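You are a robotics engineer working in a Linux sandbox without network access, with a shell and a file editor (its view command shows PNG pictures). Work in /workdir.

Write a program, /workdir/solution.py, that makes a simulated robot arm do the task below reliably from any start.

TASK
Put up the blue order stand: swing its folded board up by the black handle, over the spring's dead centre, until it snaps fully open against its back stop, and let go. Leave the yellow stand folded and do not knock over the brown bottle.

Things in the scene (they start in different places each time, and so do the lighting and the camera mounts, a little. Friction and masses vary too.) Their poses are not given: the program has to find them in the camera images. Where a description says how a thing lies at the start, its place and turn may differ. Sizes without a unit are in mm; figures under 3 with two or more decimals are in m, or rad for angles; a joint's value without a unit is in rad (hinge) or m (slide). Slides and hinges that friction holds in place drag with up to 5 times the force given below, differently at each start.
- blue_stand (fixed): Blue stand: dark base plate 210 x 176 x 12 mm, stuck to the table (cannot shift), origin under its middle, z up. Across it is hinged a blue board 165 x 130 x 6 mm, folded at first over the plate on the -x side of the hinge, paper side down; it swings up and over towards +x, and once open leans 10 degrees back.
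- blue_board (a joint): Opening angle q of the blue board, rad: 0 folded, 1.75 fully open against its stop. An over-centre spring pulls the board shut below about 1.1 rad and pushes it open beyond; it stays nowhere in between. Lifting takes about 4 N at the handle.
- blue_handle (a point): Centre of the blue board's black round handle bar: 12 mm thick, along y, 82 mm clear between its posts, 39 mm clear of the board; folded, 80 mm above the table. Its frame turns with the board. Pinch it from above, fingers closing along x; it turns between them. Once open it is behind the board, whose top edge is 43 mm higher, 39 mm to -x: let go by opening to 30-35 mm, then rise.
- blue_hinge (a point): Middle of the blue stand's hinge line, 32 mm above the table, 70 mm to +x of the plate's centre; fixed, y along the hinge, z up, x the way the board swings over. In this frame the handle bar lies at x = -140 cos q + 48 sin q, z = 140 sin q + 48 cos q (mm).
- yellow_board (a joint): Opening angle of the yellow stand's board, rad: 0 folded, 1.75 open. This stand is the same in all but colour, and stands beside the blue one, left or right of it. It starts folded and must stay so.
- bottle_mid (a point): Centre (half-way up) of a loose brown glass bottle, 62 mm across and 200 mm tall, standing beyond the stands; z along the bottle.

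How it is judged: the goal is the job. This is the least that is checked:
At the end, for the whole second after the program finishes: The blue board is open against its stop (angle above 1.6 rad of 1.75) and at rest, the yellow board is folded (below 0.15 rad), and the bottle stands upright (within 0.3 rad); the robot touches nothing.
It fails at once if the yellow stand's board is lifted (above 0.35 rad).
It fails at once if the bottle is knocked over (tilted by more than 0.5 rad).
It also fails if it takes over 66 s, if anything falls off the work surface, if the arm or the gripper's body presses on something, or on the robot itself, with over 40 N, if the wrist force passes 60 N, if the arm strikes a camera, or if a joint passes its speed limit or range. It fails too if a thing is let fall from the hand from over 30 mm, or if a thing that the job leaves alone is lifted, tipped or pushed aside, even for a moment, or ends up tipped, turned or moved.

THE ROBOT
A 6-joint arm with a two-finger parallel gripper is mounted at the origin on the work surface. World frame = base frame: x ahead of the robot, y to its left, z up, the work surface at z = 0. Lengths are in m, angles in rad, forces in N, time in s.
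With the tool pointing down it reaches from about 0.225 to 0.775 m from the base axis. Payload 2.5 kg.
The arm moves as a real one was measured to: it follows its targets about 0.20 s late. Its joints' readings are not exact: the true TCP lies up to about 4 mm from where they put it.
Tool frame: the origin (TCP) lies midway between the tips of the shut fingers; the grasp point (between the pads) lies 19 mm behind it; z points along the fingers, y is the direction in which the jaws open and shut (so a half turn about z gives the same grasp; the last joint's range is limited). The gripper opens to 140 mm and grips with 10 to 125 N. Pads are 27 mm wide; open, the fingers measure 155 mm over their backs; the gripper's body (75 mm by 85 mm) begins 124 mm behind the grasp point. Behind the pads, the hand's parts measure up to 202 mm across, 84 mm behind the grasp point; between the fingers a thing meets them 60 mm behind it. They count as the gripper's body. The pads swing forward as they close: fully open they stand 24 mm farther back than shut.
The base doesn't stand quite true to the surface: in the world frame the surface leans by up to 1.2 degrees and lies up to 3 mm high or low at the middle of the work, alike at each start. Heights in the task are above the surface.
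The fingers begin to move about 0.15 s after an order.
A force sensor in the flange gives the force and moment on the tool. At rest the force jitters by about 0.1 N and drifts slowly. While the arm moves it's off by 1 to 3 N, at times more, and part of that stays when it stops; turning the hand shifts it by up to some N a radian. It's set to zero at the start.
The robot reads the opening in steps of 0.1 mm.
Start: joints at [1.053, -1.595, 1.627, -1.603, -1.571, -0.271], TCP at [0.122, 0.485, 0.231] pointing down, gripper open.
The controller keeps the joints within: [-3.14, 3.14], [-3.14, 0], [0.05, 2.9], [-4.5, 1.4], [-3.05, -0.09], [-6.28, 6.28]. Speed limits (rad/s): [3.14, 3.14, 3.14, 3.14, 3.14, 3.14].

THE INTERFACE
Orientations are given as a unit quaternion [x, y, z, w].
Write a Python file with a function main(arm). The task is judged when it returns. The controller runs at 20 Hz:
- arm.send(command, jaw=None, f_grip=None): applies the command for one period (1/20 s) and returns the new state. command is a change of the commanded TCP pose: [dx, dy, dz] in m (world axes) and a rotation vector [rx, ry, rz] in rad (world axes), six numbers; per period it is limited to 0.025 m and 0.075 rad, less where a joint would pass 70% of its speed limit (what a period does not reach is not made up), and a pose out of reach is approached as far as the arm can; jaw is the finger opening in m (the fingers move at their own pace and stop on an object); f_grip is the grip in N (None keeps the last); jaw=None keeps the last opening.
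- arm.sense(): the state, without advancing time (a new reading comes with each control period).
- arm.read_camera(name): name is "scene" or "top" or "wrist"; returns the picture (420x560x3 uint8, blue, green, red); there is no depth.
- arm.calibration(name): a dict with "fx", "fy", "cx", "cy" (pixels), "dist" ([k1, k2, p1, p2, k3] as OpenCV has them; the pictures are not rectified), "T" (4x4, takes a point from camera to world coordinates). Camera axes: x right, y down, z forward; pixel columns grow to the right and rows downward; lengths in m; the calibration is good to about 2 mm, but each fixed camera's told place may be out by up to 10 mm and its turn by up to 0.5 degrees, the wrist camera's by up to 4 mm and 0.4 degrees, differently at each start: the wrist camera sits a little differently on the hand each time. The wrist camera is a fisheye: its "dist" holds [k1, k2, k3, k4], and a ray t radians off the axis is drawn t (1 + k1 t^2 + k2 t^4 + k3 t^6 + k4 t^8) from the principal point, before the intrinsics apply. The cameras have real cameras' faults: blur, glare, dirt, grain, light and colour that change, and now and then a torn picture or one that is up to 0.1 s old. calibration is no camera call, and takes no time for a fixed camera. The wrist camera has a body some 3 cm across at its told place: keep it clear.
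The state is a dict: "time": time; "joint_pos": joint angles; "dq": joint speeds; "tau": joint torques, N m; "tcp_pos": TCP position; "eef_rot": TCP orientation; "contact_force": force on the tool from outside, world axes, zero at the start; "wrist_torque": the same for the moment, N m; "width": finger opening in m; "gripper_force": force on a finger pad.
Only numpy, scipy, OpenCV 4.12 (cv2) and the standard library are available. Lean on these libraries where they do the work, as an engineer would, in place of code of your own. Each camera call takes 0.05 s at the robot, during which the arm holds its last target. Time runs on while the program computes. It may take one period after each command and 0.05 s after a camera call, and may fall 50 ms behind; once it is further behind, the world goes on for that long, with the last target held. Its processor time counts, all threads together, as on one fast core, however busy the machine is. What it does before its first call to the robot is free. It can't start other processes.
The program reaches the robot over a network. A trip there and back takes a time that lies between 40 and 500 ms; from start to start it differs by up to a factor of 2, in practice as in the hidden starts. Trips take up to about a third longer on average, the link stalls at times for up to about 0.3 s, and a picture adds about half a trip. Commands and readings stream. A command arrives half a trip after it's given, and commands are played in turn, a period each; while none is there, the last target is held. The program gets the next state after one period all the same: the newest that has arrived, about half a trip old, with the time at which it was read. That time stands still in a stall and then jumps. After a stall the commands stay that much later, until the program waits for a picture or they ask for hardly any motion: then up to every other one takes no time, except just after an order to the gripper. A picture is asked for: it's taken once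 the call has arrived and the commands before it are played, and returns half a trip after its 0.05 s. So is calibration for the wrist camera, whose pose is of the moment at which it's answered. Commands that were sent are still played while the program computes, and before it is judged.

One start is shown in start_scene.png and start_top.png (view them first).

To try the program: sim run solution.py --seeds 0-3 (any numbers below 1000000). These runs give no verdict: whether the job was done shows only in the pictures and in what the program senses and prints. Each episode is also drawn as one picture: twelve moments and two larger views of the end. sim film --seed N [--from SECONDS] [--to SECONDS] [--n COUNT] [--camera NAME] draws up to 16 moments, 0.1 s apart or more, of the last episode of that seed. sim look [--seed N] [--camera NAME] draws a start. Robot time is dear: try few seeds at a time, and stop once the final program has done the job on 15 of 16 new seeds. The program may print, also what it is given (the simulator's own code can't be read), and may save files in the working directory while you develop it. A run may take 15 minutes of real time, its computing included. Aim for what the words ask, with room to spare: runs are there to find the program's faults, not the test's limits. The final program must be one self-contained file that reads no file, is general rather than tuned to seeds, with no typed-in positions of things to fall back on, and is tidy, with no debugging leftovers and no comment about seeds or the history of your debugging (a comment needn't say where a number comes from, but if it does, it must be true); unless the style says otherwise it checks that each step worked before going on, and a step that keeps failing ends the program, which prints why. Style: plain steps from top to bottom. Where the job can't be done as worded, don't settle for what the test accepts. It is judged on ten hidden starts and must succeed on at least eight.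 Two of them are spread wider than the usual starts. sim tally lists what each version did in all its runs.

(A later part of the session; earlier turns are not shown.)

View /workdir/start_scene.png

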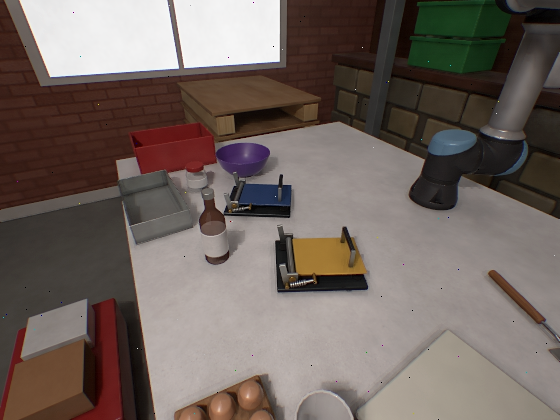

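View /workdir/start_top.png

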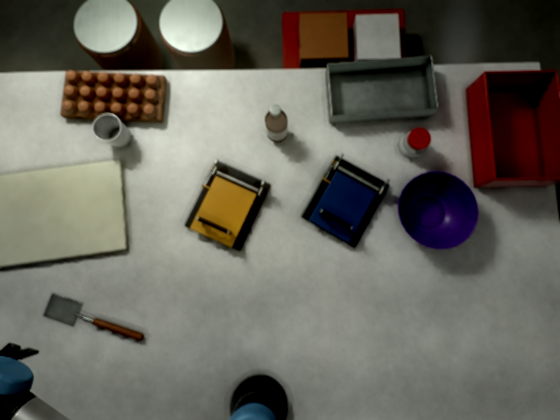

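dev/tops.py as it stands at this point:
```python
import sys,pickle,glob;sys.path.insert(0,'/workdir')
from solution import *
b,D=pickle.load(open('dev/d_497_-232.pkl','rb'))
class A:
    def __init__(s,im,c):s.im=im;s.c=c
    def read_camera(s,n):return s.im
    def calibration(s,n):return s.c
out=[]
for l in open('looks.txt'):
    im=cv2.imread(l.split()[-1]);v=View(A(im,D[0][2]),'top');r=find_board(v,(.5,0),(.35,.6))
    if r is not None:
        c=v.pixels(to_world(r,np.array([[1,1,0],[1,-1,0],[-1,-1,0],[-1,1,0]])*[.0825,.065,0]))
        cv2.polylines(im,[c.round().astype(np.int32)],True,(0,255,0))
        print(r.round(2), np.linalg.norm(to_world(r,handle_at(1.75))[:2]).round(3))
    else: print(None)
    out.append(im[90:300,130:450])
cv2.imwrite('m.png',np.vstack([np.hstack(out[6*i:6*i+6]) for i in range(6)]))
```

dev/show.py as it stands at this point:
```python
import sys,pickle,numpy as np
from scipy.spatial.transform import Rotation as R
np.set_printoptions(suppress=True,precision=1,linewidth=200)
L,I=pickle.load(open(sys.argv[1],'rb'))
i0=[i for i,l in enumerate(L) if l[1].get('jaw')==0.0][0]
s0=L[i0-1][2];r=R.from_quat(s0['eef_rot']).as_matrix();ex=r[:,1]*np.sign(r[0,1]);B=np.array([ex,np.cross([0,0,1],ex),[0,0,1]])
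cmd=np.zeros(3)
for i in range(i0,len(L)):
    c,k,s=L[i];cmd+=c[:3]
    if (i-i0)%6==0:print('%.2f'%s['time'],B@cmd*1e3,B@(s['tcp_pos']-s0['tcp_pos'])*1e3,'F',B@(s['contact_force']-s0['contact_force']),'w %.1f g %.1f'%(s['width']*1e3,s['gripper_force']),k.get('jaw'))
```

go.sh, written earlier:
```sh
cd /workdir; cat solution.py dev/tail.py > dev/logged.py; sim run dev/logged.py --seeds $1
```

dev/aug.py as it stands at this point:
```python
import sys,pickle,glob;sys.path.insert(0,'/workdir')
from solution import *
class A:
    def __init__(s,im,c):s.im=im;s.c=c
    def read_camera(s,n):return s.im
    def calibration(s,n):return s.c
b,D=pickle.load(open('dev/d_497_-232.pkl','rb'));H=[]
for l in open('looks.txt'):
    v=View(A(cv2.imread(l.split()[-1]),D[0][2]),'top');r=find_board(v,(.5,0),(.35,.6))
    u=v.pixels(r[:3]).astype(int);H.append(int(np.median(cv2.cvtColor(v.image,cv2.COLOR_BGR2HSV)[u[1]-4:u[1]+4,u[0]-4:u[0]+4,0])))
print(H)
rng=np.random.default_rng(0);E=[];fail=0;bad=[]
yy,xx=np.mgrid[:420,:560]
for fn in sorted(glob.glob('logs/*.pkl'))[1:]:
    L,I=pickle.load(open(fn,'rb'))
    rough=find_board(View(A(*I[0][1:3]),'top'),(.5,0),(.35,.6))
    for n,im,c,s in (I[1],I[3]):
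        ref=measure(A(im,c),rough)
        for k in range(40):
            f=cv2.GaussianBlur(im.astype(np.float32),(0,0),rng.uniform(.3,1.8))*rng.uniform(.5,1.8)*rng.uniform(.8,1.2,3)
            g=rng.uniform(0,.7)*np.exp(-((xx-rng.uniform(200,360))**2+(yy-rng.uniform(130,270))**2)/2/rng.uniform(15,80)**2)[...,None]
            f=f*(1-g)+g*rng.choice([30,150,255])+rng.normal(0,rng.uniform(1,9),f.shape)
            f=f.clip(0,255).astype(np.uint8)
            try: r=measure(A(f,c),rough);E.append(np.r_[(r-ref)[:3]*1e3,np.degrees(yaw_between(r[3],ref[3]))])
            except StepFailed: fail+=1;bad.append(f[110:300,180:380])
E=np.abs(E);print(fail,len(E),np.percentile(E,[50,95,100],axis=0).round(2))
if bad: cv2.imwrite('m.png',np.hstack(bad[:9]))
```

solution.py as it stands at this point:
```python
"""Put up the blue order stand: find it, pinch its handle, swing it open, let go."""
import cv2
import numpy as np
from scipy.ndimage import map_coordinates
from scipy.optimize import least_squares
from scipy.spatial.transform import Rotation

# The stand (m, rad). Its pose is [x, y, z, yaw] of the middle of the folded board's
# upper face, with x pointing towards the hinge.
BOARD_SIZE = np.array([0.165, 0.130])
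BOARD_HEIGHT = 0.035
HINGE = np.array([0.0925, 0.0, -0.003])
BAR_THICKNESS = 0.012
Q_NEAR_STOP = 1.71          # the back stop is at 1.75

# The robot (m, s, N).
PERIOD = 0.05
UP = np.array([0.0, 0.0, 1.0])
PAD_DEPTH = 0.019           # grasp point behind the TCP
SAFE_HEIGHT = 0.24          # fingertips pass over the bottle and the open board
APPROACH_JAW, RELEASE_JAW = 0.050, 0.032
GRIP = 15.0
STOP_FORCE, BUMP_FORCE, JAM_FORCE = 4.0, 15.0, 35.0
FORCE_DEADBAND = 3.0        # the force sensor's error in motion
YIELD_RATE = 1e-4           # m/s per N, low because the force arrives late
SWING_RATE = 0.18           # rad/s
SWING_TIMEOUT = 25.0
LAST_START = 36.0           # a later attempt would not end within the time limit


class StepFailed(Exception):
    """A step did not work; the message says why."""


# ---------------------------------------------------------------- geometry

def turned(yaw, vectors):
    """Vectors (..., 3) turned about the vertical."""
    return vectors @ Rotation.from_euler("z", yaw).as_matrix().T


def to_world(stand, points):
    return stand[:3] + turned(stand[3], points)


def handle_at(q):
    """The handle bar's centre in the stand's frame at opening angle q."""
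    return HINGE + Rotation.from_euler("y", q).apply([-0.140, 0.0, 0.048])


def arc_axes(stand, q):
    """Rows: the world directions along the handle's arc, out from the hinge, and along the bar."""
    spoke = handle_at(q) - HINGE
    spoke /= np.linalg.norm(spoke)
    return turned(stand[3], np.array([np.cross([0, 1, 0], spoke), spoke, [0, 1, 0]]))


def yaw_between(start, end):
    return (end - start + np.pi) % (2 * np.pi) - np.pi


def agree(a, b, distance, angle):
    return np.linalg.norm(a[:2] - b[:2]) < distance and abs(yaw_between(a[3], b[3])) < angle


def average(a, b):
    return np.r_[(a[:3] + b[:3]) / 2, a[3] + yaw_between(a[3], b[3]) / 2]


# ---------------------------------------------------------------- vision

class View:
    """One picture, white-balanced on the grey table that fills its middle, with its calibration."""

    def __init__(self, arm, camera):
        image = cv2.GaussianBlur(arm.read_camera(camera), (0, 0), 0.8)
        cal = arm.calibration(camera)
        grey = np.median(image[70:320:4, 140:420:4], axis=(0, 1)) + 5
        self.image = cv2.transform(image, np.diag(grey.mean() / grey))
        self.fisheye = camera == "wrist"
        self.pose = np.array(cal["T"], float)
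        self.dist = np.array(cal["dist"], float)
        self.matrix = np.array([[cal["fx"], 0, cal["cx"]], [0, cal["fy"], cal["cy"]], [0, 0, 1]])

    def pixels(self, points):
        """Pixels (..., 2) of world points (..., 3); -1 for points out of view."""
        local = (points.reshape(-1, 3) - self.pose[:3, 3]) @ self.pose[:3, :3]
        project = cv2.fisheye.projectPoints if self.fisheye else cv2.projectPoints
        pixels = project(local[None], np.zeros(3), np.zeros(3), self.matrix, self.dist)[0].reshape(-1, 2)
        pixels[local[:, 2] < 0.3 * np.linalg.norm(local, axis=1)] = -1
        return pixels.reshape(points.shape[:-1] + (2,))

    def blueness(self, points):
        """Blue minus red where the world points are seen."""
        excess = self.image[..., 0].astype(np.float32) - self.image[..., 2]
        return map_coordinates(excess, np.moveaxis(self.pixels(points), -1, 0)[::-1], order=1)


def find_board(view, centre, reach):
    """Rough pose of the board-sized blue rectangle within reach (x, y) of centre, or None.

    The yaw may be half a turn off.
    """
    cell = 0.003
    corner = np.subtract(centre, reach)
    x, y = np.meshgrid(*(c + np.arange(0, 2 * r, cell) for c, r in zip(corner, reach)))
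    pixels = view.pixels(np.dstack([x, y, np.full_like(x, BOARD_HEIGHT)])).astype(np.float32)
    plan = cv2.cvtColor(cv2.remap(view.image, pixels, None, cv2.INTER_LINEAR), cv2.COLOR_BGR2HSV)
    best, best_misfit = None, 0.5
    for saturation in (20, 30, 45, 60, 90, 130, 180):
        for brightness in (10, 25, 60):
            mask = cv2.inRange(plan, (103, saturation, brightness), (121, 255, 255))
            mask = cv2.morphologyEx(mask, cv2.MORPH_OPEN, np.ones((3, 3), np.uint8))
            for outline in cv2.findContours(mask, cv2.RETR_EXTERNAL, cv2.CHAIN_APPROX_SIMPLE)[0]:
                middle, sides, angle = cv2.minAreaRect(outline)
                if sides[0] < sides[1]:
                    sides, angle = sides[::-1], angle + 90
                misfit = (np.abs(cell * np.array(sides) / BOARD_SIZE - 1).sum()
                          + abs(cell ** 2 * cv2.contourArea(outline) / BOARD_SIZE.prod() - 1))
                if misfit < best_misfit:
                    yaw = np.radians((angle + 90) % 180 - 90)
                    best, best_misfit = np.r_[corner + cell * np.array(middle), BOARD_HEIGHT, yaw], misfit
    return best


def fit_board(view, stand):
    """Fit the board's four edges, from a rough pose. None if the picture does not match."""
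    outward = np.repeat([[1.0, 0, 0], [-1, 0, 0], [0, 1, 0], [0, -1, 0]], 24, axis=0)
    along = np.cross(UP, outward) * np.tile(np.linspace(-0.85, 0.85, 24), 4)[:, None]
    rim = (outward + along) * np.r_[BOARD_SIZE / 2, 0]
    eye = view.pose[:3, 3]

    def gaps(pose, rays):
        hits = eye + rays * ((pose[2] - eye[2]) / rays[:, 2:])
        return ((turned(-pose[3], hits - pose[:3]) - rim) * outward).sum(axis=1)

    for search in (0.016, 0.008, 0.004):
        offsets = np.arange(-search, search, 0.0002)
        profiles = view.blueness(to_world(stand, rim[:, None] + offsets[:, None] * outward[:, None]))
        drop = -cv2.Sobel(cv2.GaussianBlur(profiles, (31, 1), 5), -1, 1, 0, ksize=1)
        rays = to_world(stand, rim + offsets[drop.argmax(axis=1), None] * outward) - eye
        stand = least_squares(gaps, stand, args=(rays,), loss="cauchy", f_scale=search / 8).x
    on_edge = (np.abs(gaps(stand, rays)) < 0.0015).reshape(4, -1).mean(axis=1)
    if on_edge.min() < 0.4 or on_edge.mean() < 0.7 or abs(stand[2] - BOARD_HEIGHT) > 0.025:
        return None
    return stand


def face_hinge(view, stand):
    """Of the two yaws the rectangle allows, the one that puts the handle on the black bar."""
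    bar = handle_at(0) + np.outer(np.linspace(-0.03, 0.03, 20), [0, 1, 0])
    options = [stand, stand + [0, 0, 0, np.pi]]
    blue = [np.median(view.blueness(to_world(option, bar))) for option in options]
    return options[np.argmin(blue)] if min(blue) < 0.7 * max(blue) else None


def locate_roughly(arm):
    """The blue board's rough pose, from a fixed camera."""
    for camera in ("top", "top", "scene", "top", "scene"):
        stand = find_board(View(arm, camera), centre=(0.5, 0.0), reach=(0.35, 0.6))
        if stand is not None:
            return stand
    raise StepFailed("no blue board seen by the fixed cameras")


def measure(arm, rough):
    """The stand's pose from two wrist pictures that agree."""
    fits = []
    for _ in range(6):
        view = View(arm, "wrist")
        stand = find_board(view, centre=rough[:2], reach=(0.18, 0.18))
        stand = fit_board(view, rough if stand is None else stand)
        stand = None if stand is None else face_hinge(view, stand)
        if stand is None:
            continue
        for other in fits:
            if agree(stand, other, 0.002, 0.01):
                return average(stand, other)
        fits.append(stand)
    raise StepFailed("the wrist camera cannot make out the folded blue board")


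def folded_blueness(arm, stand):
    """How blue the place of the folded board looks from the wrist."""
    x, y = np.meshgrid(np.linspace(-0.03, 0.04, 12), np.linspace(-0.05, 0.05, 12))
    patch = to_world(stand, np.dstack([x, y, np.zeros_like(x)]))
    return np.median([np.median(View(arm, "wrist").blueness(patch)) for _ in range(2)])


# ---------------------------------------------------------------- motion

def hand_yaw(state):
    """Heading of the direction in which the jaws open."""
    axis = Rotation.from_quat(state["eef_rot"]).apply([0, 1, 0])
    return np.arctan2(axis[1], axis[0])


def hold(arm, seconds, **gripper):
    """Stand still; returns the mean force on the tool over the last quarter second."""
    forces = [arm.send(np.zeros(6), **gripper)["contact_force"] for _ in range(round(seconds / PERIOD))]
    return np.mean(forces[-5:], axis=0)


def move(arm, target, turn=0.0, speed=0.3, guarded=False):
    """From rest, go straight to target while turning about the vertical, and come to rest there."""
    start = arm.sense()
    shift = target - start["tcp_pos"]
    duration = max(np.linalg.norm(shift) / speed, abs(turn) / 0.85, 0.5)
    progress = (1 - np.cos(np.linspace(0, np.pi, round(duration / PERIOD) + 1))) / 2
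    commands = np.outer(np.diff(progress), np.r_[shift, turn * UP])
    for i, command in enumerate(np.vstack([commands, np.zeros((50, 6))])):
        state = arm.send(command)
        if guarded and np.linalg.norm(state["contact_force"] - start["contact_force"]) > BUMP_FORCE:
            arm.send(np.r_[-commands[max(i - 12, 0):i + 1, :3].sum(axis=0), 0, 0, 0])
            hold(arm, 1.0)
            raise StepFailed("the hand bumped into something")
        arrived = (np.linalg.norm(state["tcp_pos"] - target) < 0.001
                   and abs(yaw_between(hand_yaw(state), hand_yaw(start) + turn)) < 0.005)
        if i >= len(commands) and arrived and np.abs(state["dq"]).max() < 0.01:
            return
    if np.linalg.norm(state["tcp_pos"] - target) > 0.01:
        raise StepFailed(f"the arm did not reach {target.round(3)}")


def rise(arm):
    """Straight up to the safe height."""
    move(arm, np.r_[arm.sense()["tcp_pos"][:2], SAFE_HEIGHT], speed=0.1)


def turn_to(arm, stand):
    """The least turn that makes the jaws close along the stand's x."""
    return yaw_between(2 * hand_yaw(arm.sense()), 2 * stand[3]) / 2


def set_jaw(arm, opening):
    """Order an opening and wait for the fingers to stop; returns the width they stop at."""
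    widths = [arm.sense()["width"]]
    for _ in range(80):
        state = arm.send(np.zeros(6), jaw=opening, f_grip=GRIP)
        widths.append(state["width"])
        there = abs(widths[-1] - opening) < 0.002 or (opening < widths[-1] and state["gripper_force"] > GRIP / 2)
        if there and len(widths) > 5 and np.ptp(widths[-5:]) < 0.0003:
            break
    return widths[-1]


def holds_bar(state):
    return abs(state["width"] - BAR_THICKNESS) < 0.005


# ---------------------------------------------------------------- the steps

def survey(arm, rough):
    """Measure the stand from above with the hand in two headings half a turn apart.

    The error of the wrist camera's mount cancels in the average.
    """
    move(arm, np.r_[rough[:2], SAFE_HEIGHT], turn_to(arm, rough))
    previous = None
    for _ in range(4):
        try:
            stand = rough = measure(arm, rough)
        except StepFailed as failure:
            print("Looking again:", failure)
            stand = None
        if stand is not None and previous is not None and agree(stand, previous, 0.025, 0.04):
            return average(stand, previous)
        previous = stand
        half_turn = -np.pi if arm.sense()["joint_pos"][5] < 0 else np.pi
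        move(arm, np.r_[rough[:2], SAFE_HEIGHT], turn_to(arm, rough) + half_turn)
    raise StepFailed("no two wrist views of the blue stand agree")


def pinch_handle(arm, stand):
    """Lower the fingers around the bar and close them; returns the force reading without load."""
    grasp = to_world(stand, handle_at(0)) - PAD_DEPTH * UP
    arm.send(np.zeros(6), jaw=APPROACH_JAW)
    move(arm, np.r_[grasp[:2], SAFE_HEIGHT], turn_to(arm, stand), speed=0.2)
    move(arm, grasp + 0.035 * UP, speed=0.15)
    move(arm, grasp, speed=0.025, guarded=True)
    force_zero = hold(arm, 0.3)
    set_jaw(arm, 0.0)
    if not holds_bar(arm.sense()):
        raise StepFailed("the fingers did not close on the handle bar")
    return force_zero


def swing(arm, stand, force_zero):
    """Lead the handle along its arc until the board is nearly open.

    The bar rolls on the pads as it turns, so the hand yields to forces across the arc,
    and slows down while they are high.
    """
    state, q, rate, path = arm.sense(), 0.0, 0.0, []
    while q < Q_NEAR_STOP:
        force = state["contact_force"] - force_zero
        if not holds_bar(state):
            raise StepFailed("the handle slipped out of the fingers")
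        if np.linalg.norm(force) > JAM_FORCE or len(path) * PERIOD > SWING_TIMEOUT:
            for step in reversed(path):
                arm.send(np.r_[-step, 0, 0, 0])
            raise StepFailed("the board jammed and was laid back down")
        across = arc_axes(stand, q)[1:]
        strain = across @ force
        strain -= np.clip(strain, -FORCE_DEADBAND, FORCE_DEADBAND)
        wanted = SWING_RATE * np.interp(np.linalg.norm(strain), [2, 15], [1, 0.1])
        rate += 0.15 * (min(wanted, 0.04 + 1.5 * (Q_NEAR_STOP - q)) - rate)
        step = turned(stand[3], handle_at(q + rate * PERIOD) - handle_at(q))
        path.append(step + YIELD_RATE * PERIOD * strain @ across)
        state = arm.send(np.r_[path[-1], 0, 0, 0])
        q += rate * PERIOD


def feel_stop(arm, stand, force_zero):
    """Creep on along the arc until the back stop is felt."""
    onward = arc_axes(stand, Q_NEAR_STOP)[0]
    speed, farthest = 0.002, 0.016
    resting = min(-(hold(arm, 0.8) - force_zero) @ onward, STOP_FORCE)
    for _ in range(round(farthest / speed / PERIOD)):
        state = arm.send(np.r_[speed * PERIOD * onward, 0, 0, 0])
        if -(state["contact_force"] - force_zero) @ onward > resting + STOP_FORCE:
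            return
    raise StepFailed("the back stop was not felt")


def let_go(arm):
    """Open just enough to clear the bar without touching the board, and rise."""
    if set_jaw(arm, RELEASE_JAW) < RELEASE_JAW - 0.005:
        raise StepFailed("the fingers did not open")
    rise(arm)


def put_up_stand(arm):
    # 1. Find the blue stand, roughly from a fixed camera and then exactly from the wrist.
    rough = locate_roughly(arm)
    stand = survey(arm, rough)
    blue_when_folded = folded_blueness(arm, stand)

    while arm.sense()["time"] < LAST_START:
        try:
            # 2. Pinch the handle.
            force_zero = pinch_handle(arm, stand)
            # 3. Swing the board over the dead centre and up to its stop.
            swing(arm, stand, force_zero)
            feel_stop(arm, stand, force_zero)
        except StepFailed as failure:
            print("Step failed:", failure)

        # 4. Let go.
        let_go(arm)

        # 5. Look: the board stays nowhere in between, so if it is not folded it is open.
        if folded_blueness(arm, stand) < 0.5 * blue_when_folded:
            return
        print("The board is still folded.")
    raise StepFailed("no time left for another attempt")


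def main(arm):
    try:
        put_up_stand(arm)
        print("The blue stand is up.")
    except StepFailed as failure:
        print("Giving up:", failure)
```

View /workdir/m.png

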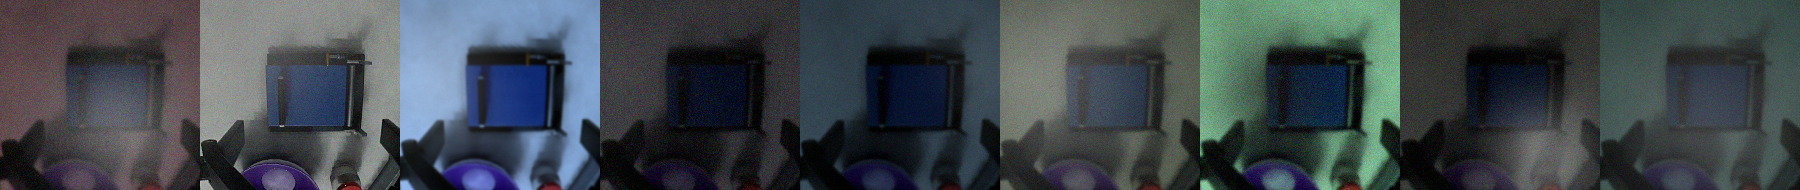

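```bash
cd /workdir; sed -e 's/except StepFailed: fail+=1;/except StepFailed:\n                v=View(A(f,c),"wrist");r0=find_board(v,rough[:2],(.18,.18));r1=fit_board(v,rough if r0 is None else r0);print(None if r0 is None else ((r0-ref)*1e3).round(),None if r1 is None else ((r1-ref)*1e3).round(),fit_board(v,ref) is not None);fail+=1;/' dev/aug.py > dev/aug2.py; python3 dev/aug2.py
```

```text
[111, 111, 110, 111, 111, 110, 109, 110, 111, 111, 110, 110, 110, 111, 112, 110, 110, 110, 110, 110, 111, 111, 111, 111, 111, 111, 111, 109, 111, 110, 111, 111, 111, 111, 110, 111]
None None False
[   20.     6.     9. -1570.] None True
[   22.    10.     9. -1613.] None True
None None False
[   19.     9.     9. -1577.] None True
None None True
[   24.    10.     9. -1613.] None True
[   20.    10.     9. -1613.] None False
None None False
None None False
[   18.    10.     9. -1583.] None True
[   17.    10.     9. -1598.] None True
[ 3.  2.  9. -7.] None True
[   20.    11.     9. -1650.] None True
[   18.     5.     9. -1583.] None True
[   19.    12.     9. -1613.] None False
None None False
[ 1. -0.  6. -1.] None False
None None False
[   18.     2.     5. -1594.] [   17.    -2.     5. -1572.] True
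None None False
[ 2. -2.  5.  3.] None False
[ 3. -1.  5. 19.] None False
[ 3.  3. -0. -1.] None True
[ 0. -1. -1. 12.] None False
[ 1.  1. -1.  4.] None False
[ 2.  1. -1. -2.] None False
None None False
[14.  6. -1. 26.] None False
[  5.  -4.  -1. 102.] None False
30 210 [[1.8000e-01 2.0000e-01 7.7000e-01 1.0000e-01]
 [6.7000e-01 5.5000e-01 2.4800e+00 5.4000e-01]
 [3.4440e+01 1.6140e+01 4.2500e+00 1.7994e+02]]
```

```bash
cd /workdir; python3 - <<'E'
s=open('solution.py').read()
s=s.replace("import map_coordinates","import gaussian_filter, map_coordinates")
s=s.replace('''        drop = -cv2.Sobel(cv2.GaussianBlur(profiles, (31, 1), 5), -1, 1, 0, ksize=1)
        rays = to_world(stand, rim + offsets[drop.argmax(axis=1), None] * outward) - eye
''','''        slope = gaussian_filter(profiles.reshape(4, 24, -1), (0, 1.5, 7), order=(0, 0, 1), mode="nearest")
        rays = to_world(stand, rim + offsets[slope.argmin(axis=2).reshape(-1, 1)] * outward) - eye
''')
s=s.replace("(0.016, 0.008, 0.004)","(0.016, 0.010, 0.006)").replace("< 0.0015).reshape","< 0.002).reshape")
s=s.replace('''np.ones((3, 3), np.uint8))
''','''np.ones((3, 3), np.uint8))
            mask = cv2.morphologyEx(mask, cv2.MORPH_CLOSE, np.ones((9, 9), np.uint8))  # bridges the handle
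''')
s=s.replace('''        stand = find_board(view, centre=rough[:2], reach=(0.18, 0.18))
        stand = fit_board(view, rough if stand is None else stand)
        stand = None if stand is None else face_hinge(view, stand)
        if stand is None:
            continue
        for other in fits:
            if agree(stand, other, 0.002, 0.01):
                return average(stand, other)
        fits.append(stand)
''','''        for guess in (find_board(view, centre=rough[:2], reach=(0.18, 0.18)), rough):
            stand = None if guess is None else fit_board(view, guess)
            stand = None if stand is None else face_hinge(view, stand)
            if stand is not None:
                for other in fits:
                    if agree(stand, other, 0.002, 0.015):
                        return average(stand, other)
                fits.append(stand)
                break
''')
s=s.replace("min(blue) < 0.7 * max(blue)","min(blue) < 0.8 * max(blue)")
open('solution.py','w').write(s)
E
python3 dev/aug2.py; python3 dev/tops.py | grep -c None
```

```text
[111, 111, 110, 111, 111, 110, 109, 110, 111, 111, 110, 110, 110, 111, 112, 110, 110, 110, 110, 110, 111, 111, 111, 111, 111, 111, 111, 109, 111, 110, 111, 111, 111, 111, 110, 111]
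None None False
1 239 [[1.6000e-01 1.3000e-01 6.0000e-01 9.0000e-02]
 [6.1000e-01 5.2000e-01 2.1700e+00 4.4000e-01]
 [1.9800e+00 1.2900e+00 4.2000e+00 1.7986e+02]]
0
```

```bash
cd /workdir; python3 - <<'E'
s=open('solution.py').read()
a=s.index("    bar = handle_at(0) + np.outer");b=s.index("def locate_roughly")
s=s[:a]+'''    x, y = np.meshgrid([-0.014, 0.0, 0.014], np.linspace(-0.03, 0.03, 20))
    lines = handle_at(0) + np.dstack([x, y, np.zeros_like(x)])
    options = [stand, stand + [0, 0, 0, np.pi]]
    contrast = []
    for option in options:
        before, bar, behind = np.median(view.blueness(to_world(option, lines)), axis=0)
        contrast.append(1 - bar / max((before + behind) / 2, 1.0))
    return options[np.argmax(contrast)] if np.ptp(contrast) > 0.15 else None


'''+s[b:]
open('solution.py','w').write(s)
E
python3 dev/aug2.py; for s in 21 32 33 38 35; do bash dev/go.sh $s; done
```

```text
[111, 111, 110, 111, 111, 110, 109, 110, 111, 111, 110, 110, 110, 111, 112, 110, 110, 110, 110, 110, 111, 111, 111, 111, 111, 111, 111, 109, 111, 110, 111, 111, 111, 111, 110, 111]
None None False
1 239 [[1.6000e-01 1.3000e-01 6.0000e-01 9.0000e-02]
 [6.1000e-01 5.2000e-01 2.1700e+00 4.4000e-01]
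 [1.9800e+00 1.2900e+00 4.2000e+00 1.7986e+02]]
seed 21: ran (36.83 s)
  peaks (forces smoothed over 0.04 s; joint_speed as a share of its limit): {'wrist_N': 13.73, 'joint_speed': 0.42}
  printed:
    locate_roughly t=0.2 [ 0.5663  0.1478  0.035  -0.7854]
    measure t=3.7 [ 0.5555  0.1392  0.0322 -0.782 ]
    measure t=8.9 [ 0.5503  0.1388  0.0336 -0.7836]
    folded_blueness t=9.9 48.0
    swing t=26.8 None
    feel_stop t=32.2 None
    folded_blueness t=35.4 4.9036
    The blue stand is up.
    /workdir/logs/004_689.pkl
seed 21 drawn, picture: /workdir/pics/film_9_21.png
1 run
seed 32: ran (37.47 s, 0.05 s of it while the program computed)
  peaks (forces smoothed over 0.04 s; joint_speed as a share of its limit): {'wrist_N': 13.09, 'joint_speed': 0.45}
  printed:
    locate_roughly t=0.2 [ 0.5642 -0.0567  0.035   0.1974]
    measure t=4.0 [ 0.5648 -0.0714  0.0301  0.1918]
    measure t=9.2 [ 0.5671 -0.0726  0.0319  0.1903]
    folded_blueness t=10.0 53.0173
    swing t=27.8 None
    feel_stop t=33.0 None
    folded_blueness t=36.1 0.0
    The blue stand is up.
    /workdir/logs/005_849.pkl
seed 32 drawn, picture: /workdir/pics/film_10_32.png
1 run
seed 33: ran (40.78 s, 0.05 s of it while the program computed)
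  peaks (forces smoothed over 0.04 s; joint_speed as a share of its limit): {'wrist_N': 15.26, 'joint_speed': 0.46}
  printed:
    locate_roughly t=0.3 [ 0.5448 -0.1004  0.035   0.1974]
    measure t=4.8 [ 0.5471 -0.096   0.0287  0.2001]
    measure t=10.7 [ 0.5496 -0.1056  0.0292  0.1979]
    folded_blueness t=12.0 72.4968
    swing t=30.1 None
    feel_stop t=35.6 None
    folded_blueness t=39.4 4.56
    The blue stand is up.
    /workdir/logs/006_519.pkl
seed 33 drawn, picture: /workdir/pics/film_11_33.png
1 run
seed 38: ran (38.98 s)
  peaks (forces smoothed over 0.04 s; joint_speed as a share of its limit): {'wrist_N': 14.44, 'joint_speed': 0.42}
  printed:
    locate_roughly t=0.3 [ 0.609   0.1699  0.035  -0.0624]
    measure t=4.1 [ 0.6035  0.164   0.035  -0.0626]
    measure t=9.7 [ 0.6016  0.1668  0.0365 -0.0621]
    folded_blueness t=10.9 68.4433
    swing t=28.8 None
    feel_stop t=34.0 None
    folded_blueness t=37.6 5.7108
    The blue stand is up.
    /workdir/logs/007_211.pkl
seed 38 drawn, picture: /workdir/pics/film_12_38.png
1 run
seed 35: ran (42.59 s)
  peaks (forces smoothed over 0.04 s; joint_speed as a share of its limit): {'wrist_N': 14.79, 'joint_speed': 0.68}
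  printed:
    locate_roughly t=0.3 [ 0.3606 -0.2625  0.035   0.3985]
    measure t=6.7 [ 0.3598 -0.2647  0.0233  0.3941]
    measure t=12.4 [ 0.3585 -0.2619  0.0247  0.3957]
    folded_blueness t=13.7 72.09
    swing t=31.8 None
    feel_stop t=37.4 None
    folded_blueness t=41.2 6.7707
    The blue stand is up.
    /workdir/logs/008_95.pkl
seed 35 drawn, picture: /workdir/pics/film_13_35.png
1 run
```

```bash
cd /workdir; python3 -c "
import cv2,numpy as np,pickle,glob
rows=[]
for k in (4,5,6,7):
    L,I=pickle.load(open(glob.glob('logs/%03d*'%k)[0],'rb'))
    rows.append(np.hstack([I[i][1] for i in (1,3,-1)]))
cv2.imwrite('m.png',np.vstack(rows))"; sim film --seed 32 --from 24 --to 37 --n 12 --camera scene; sed -i 's/^E=np.abs(E);/E=np.abs(E);print((E[:,3]>90).sum());/' dev/aug.py; python3 dev/aug.py
```

View /workdir/pics/film_10_32.png

```text
picture: /workdir/pics/part_0_32.png
[111, 111, 110, 111, 111, 110, 109, 110, 111, 111, 110, 110, 110, 111, 112, 110, 110, 110, 110, 110, 111, 111, 111, 111, 111, 111, 111, 109, 111, 110, 111, 111, 111, 111, 110, 111]
1
6 634 [[1.3000e-01 1.3000e-01 5.3000e-01 8.0000e-02]
 [5.6000e-01 5.4000e-01 2.3000e+00 4.4000e-01]
 [1.9800e+00 1.7400e+00 8.1000e+00 1.7986e+02]]
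```

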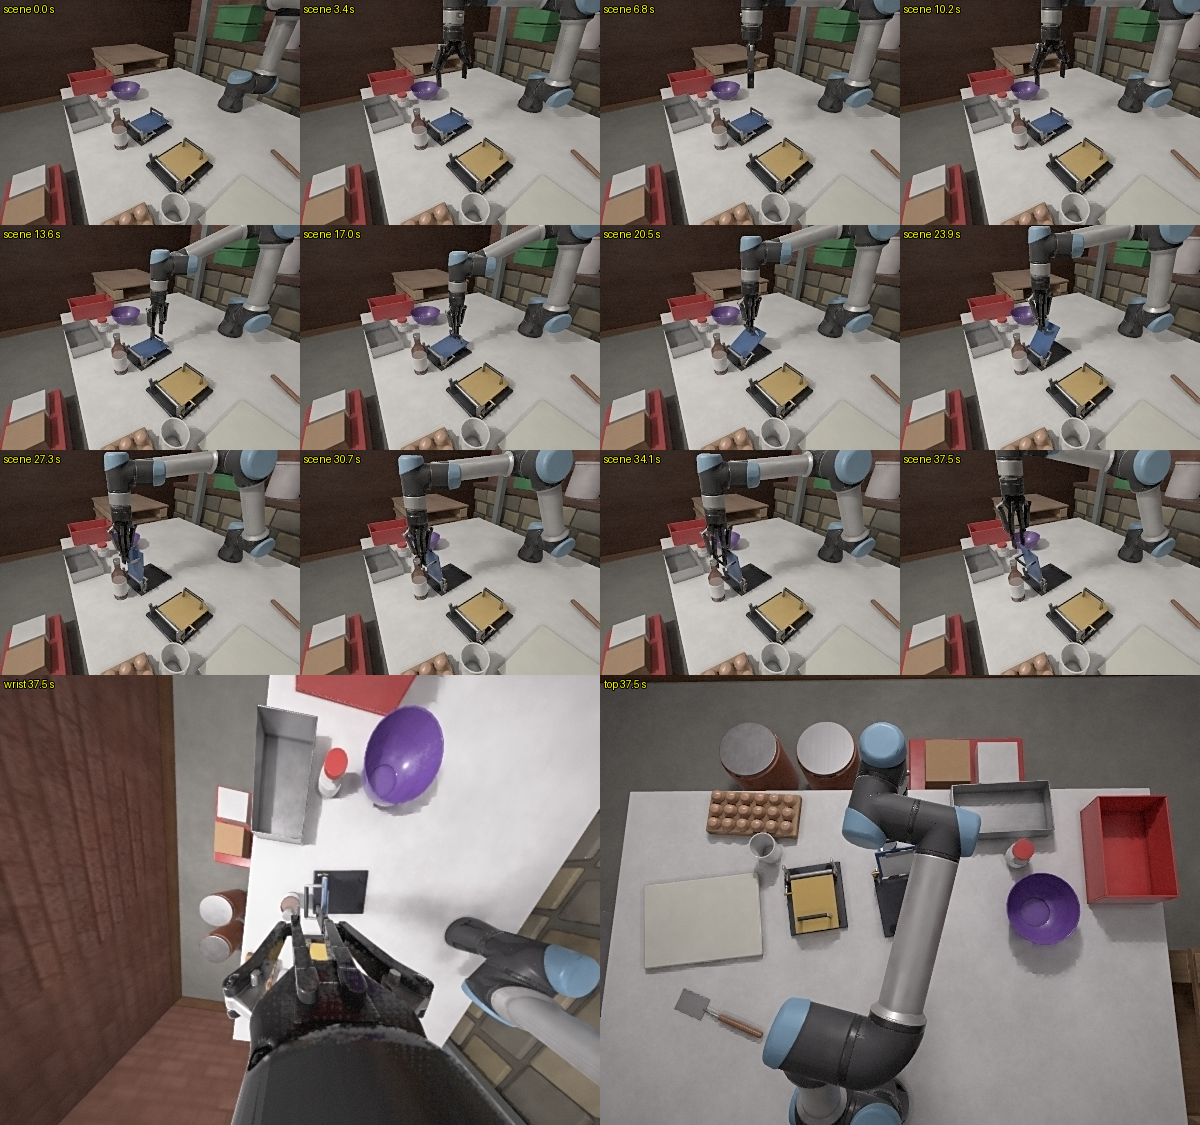

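```bash
cd /workdir; sim film --seed 32 --from 26 --to 36 --n 6 --camera wrist; sim film --seed 33 --from 29 --to 39 --n 6 --camera wrist; python3 -c "
import cv2,numpy as np,pickle,glob
rows=[]
for k in (5,6):
    L,I=pickle.load(open(glob.glob('logs/%03d*'%k)[0],'rb'))
    rows.append(np.hstack([cv2.resize(I[i][1][130:290,140:380],None,fx=3,fy=3,interpolation=cv2.INTER_CUBIC) for i in (3,-1)]))
cv2.imwrite('m.png',np.vstack(rows))"
```

View /workdir/m.png

View /workdir/pics/part_1_32.png

```text
picture: /workdir/pics/part_1_32.png
picture: /workdir/pics/part_2_33.png
```

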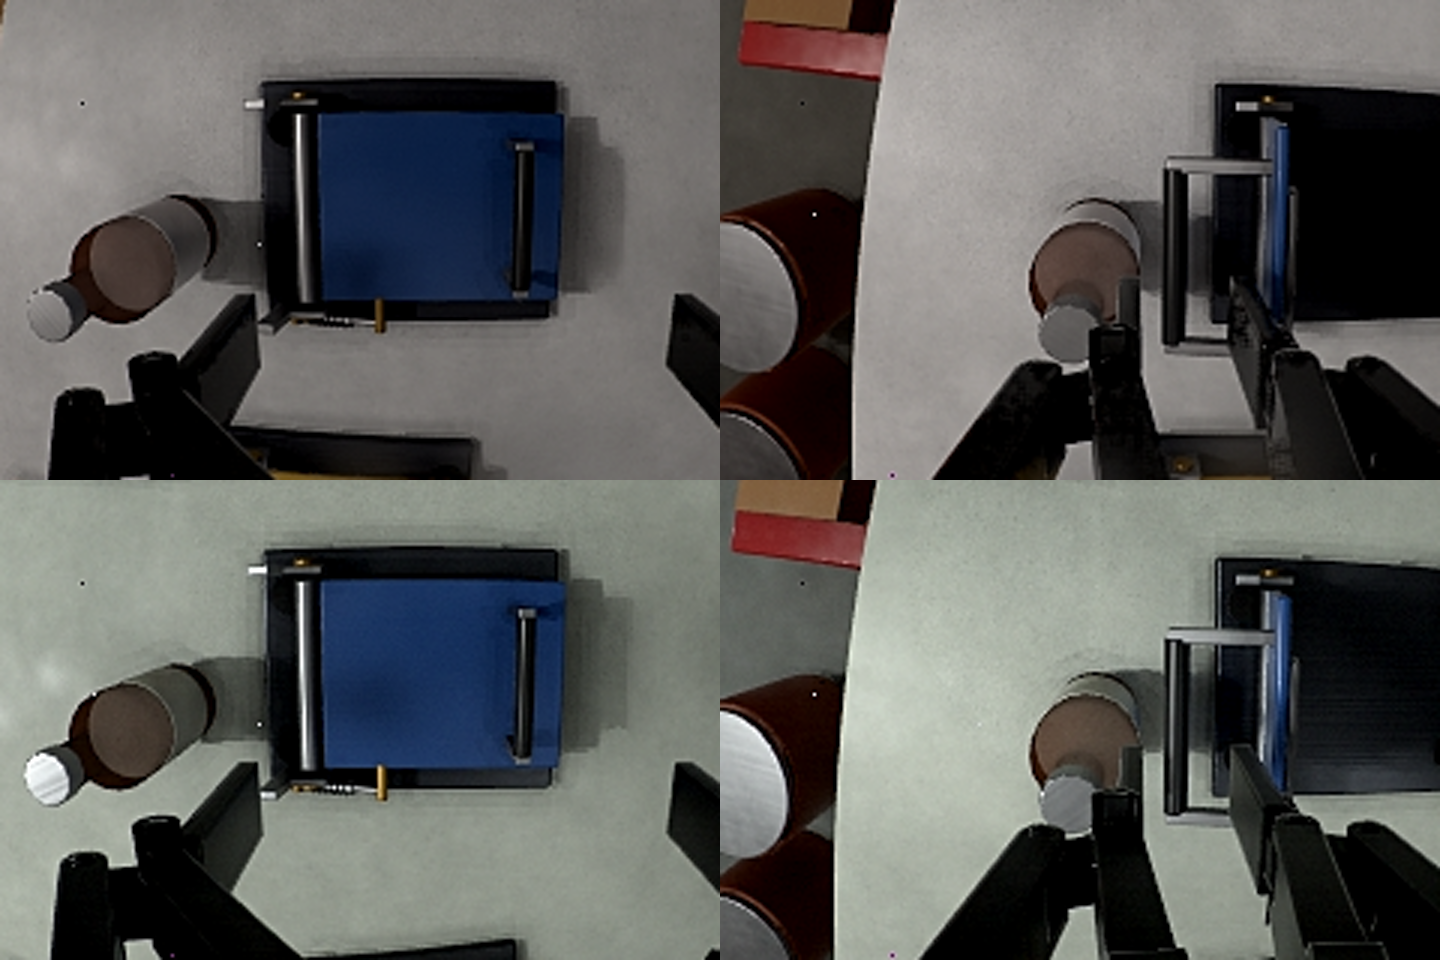

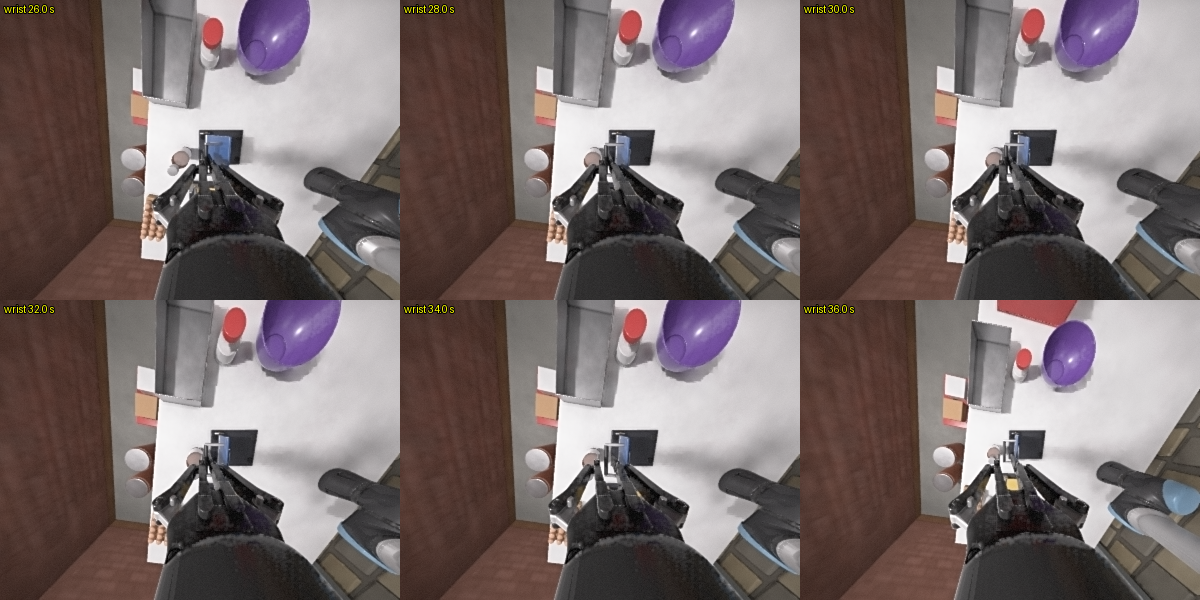

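```bash
cd /workdir; cat > dev/bot.py <<'E'
import sys,pickle,glob;sys.path.insert(0,'/workdir')
from solution import *
np.set_printoptions(suppress=True,precision=1)
class A:
    def __init__(s,im,c):s.im=im;s.c=c
    def read_camera(s,n):return s.im
    def calibration(s,n):return s.c
for k,px in ((5,[(54,316),(1068-720,334)]),(6,[(49,778-480),(1068-720,803-480)])):
    L,I=pickle.load(open(glob.glob('logs/%03d*'%k)[0],'rb'))
    rough=find_board(View(A(*I[0][1:3]),'top'),(.5,0),(.35,.6));st=measure(A(*I[3][1:3]),rough)
    for i,p in zip((3,-1),px):
        v=View(A(*I[i][1:3]),'wrist');u=(np.array(p)+.5)/3-.5+[140,130]
        r=least_squares(lambda x:v.pixels(to_world(st,np.r_[x,.165]))-u,[.2,0]).x
        print(k,(r-[.0925,0])*1e3)
E
python3 dev/bot.py; python3 dev/show.py logs/005* | tail -32 | cut -c1-110
```

```text
5 [102.   22.6]
5 [119.5  25.9]
6 [106.8  22.7]
6 [120.8  26. ]
25.68 [155.    0.  102.6] [145.6   0.1 103.3] F [-1.4  0.5 -0.1] w 11.1 g 16.2 None
25.98 [162.9   0.  101.4] [153.5   0.2 102.5] F [-2.1  1.2 -1.1] w 11.1 g 16.2 None
26.27 [170.7   0.   99.8] [161.5   0.2 101.6] F [-0.3  1.7  0.6] w 11.1 g 16.3 None
26.57 [178.5   0.   97.8] [169.3   0.3  99.9] F [-0.2  1.6 -0.2] w 11.1 g 16.4 None
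26.87 [186.1   0.   95.3] [176.8   0.4  97.9] F [-1.   3.  -1.2] w 11.1 g 16.4 None
27.18 [193.5   0.   92.5] [184.8   0.5  95.6] F [-1.   3.1  0.4] w 11.1 g 16.5 None
27.48 [200.1   0.   89.6] [192.2   0.6  92.8] F [-0.3  3.2 -0.6] w 11.1 g 16.5 None
27.77 [204.5   0.   87.4] [198.6   0.7  90. ] F [-0.5  3.2 -0.8] w 11.1 g 16.6 None
28.07 [204.5   0.   87.4] [201.5   0.7  88.7] F [ 0.2  4.  -0.1] w 11.1 g 16.6 None
28.38 [204.5   0.   87.4] [204.3   0.8  87.4] F [-0.6  3.6  0.1] w 11.1 g 16.6 None
28.68 [204.7   0.   87.3] [204.5   0.7  87.2] F [-0.   4.  -0.2] w 11.1 g 16.6 None
28.75 [205.2   0.   87.1] [204.6   0.7  87.2] F [ 0.   4.  -0.3] w 11.1 g 16.6 None
29.27 [205.8   0.   86.8] [205.    0.8  87.1] F [ 0.4  3.7 -0.1] w 11.1 g 16.6 None
29.57 [206.3   0.   86.5] [205.7   0.8  86.7] F [0.3 4.6 0.6] w 11.1 g 16.6 None
29.88 [206.8   0.   86.2] [206.3   0.8  86.4] F [0.5 3.9 0.4] w 11.1 g 16.6 None
30.18 [207.4   0.   86. ] [206.8   0.8  86.1] F [0.4 4.  0.2] w 11.1 g 16.6 None
30.48 [207.9   0.   85.7] [207.3   0.8  85.9] F [0.9 4.5 0.2] w 11.1 g 16.6 None
30.77 [208.5   0.   85.4] [207.9   0.8  85.6] F [1.2 4.1 0.2] w 11.1 g 16.6 None
31.07 [209.    0.   85.2] [208.4   0.8  85.3] F [ 0.6  4.3 -0.6] w 11.1 g 16.6 None
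31.38 [209.5   0.   84.9] [208.9   0.8  85. ] F [1.  4.7 0.1] w 11.1 g 16.6 None
31.68 [210.1   0.   84.6] [209.5   0.8  84.7] F [ 0.6  4.4 -0.4] w 11.1 g 16.6 None
31.98 [210.6   0.   84.3] [210.    0.8  84.5] F [ 0.6  3.9 -0.5] w 11.1 g 16.6 None
32.27 [211.1   0.   84.1] [210.5   0.8  84.2] F [ 0.5  3.9 -0.1] w 11.1 g 16.6 None
32.58 [211.7   0.   83.8] [211.1   0.8  83.9] F [ 0.4  4.3 -0.7] w 11.1 g 16.6 None
32.88 [212.2   0.   83.5] [211.5   0.8  83.7] F [-1.8  4.9  0.9] w 11.1 g 17.3 None
33.17 [212.4   0.   83.4] [211.7   0.8  83.6] F [-7.3  5.5  5. ] w 11.1 g 17.7 0.032
33.48 [212.4   0.   83.4] [212.4   0.   83.5] F [-0.1  0.4  1. ] w 31.9 g 0.0 0.032
33.77 [212.4   0.   88.9] [212.4   0.   83.4] F [-0.   0.4  0.9] w 31.9 g 0.0 None
34.08 [212.4   0.  125.5] [212.3   0.1  87.5] F [-0.4  0.1 -1. ] w 31.9 g 0.0 None
34.38 [212.4   0.  168.6] [212.5  -0.  118. ] F [-0.2 -0.4 -0.9] w 31.9 g 0.0 None
34.67 [212.4   0.  183.2] [212.7  -0.1 160.4] F [-0.3  0.2 -0. ] w 31.9 g 0.0 None
34.98 [212.4   0.  183.2] [212.5  -0.  181.2] F [ 0.1  0.  -0.1] w 31.9 g 0.0 None
```

```bash
cd /workdir; sim film --seed 32 --from 0 --to 37.4 --n 2 --camera scene; sim film --seed 33 --from 0 --to 40.7 --n 2 --camera scene; python3 -c "
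import cv2,numpy as np,pickle,glob
for f in sorted(glob.glob('pics/part*')): print(f,cv2.imread(f).shape)
rows=[]
for k in (5,6):
    L,I=pickle.load(open(glob.glob('logs/%03d*'%k)[0],'rb'))
    print(I[1][2]['T'][:3,3],I[3][2]['T'][:3,3],I[-1][2]['T'][:3,3])
    rows.append(cv2.resize(I[1][1][130:290,200:440],None,fx=3,fy=3,interpolation=cv2.INTER_CUBIC))
cv2.imwrite('m.png',np.hstack(rows))"
```

View /workdir/m.png

View /workdir/pics/part_0_32.png

```text
picture: /workdir/pics/part_3_32.png
picture: /workdir/pics/part_4_33.png
pics/part_0_32.png (675, 1200, 3)
pics/part_1_32.png (600, 1200, 3)
pics/part_2_33.png (600, 1200, 3)
pics/part_3_32.png (450, 1200, 3)
pics/part_4_33.png (450, 1200, 3)
[0.53177015 0.01677598 0.4625612 ] [ 0.59688216 -0.14498034  0.46255857] [ 0.75985316 -0.1143063   0.46256131]
[ 0.51233792 -0.02702602  0.46255947] [ 0.57976082 -0.1693058   0.46257006] [ 0.74294627 -0.14151141  0.46255537]
```

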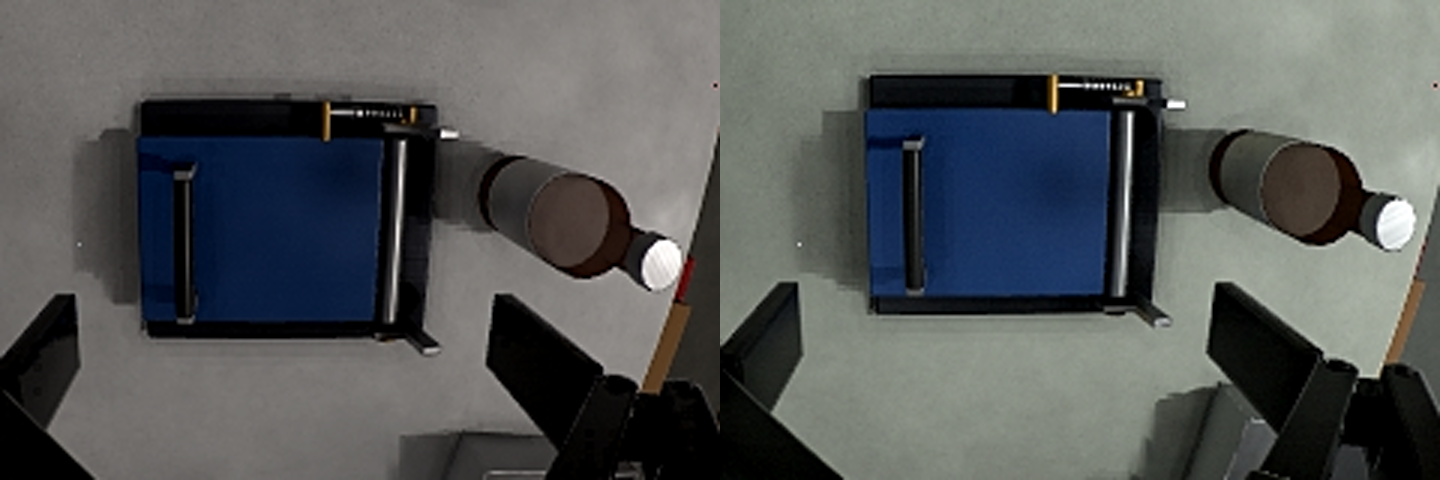

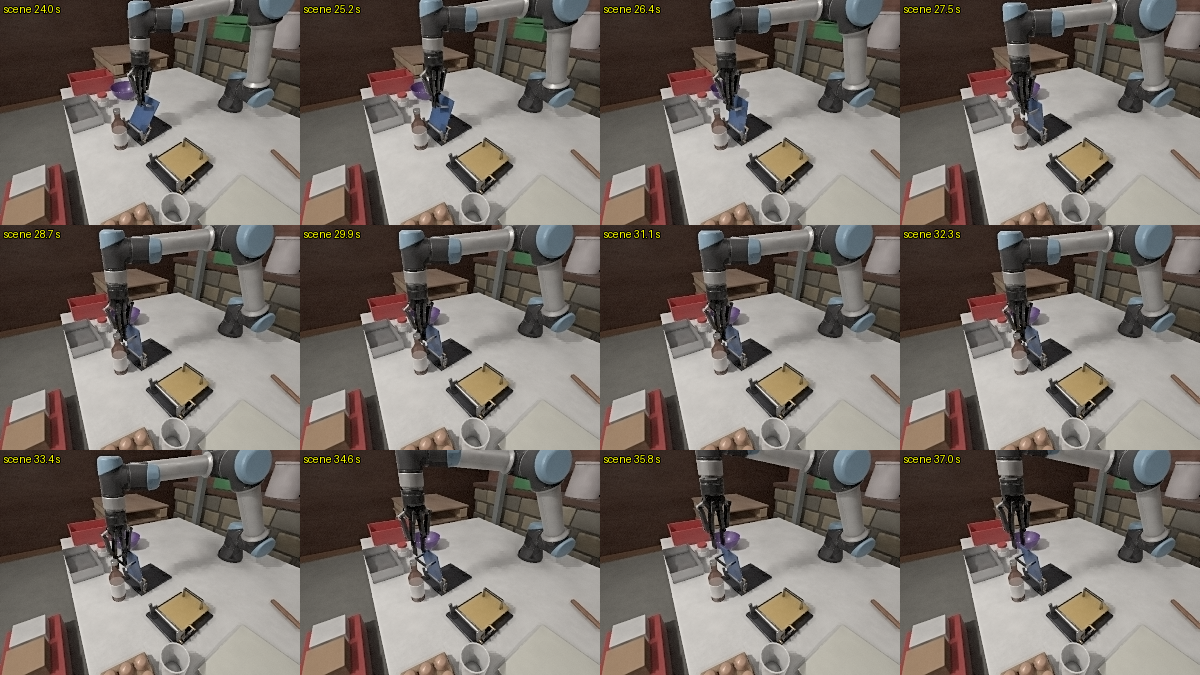

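```bash
cd /workdir; cat >> dev/bot.py <<'E'
print()
for k,px in ((5,[(660,263),(54,316),(1068-720,334)]),(6,[(1394-720,223),(49,778-480),(1068-720,803-480)])):
    L,I=pickle.load(open(glob.glob('logs/%03d*'%k)[0],'rb'))
    rough=find_board(View(A(*I[0][1:3]),'top'),(.5,0),(.35,.6));s1=measure(A(*I[1][1:3]),rough);s2=measure(A(*I[3][1:3]),rough)
    V=[View(A(*I[i][1:3]),'wrist') for i in (1,3,-1)];U=(np.array(px)+.5)/3-.5+[[200,130],[140,130],[140,130]];S=[s1,s2,s2]
    for use in ((0,1),(1,2),(0,1,2)):
        r=least_squares(lambda x:np.concatenate([V[j].pixels(to_world(S[j],x))-U[j] for j in use]),[.2,0,.15])
        print(k,use,(r.x-[.0925,0,-.035])*1e3,r.fun)
E
python3 dev/bot.py; python3 -c "
import cv2,numpy as np
r=[]
for f in ('pics/part_3_32.png','pics/part_4_33.png'):
    i=cv2.imread(f);r.append(np.hstack([cv2.resize(i[170:330,o+180:o+340],None,fx=4,fy=4) for o in (0,600)]))
cv2.imwrite('m.png',np.vstack(r))"
```

View /workdir/m.png

```text
5 [102.   22.6]
5 [119.5  25.9]
6 [106.8  22.7]
6 [120.8  26. ]

5 (0, 1) [101.8  22.  202.9] [-1.  -0.  -0.9  0.3]
5 (1, 2) [122.9  36.  169.9] [-0.1  1.2  0.  -1.1]
5 (0, 1, 2) [115.5  25.3 190.7] [ 1.5 -4.1 -3.8 -0.6  3.6 -2.8]
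6 (0, 1) [105.4  22.  202.6] [-0.3  0.  -0.2  0.1]
6 (1, 2) [123.3  32.9 176.5] [-0.1  1.3  0.  -1.1]
6 (0, 1, 2) [118.1  25.4 190.8] [ 1.4 -3.5 -2.6 -0.4  2.7 -2.7]
```

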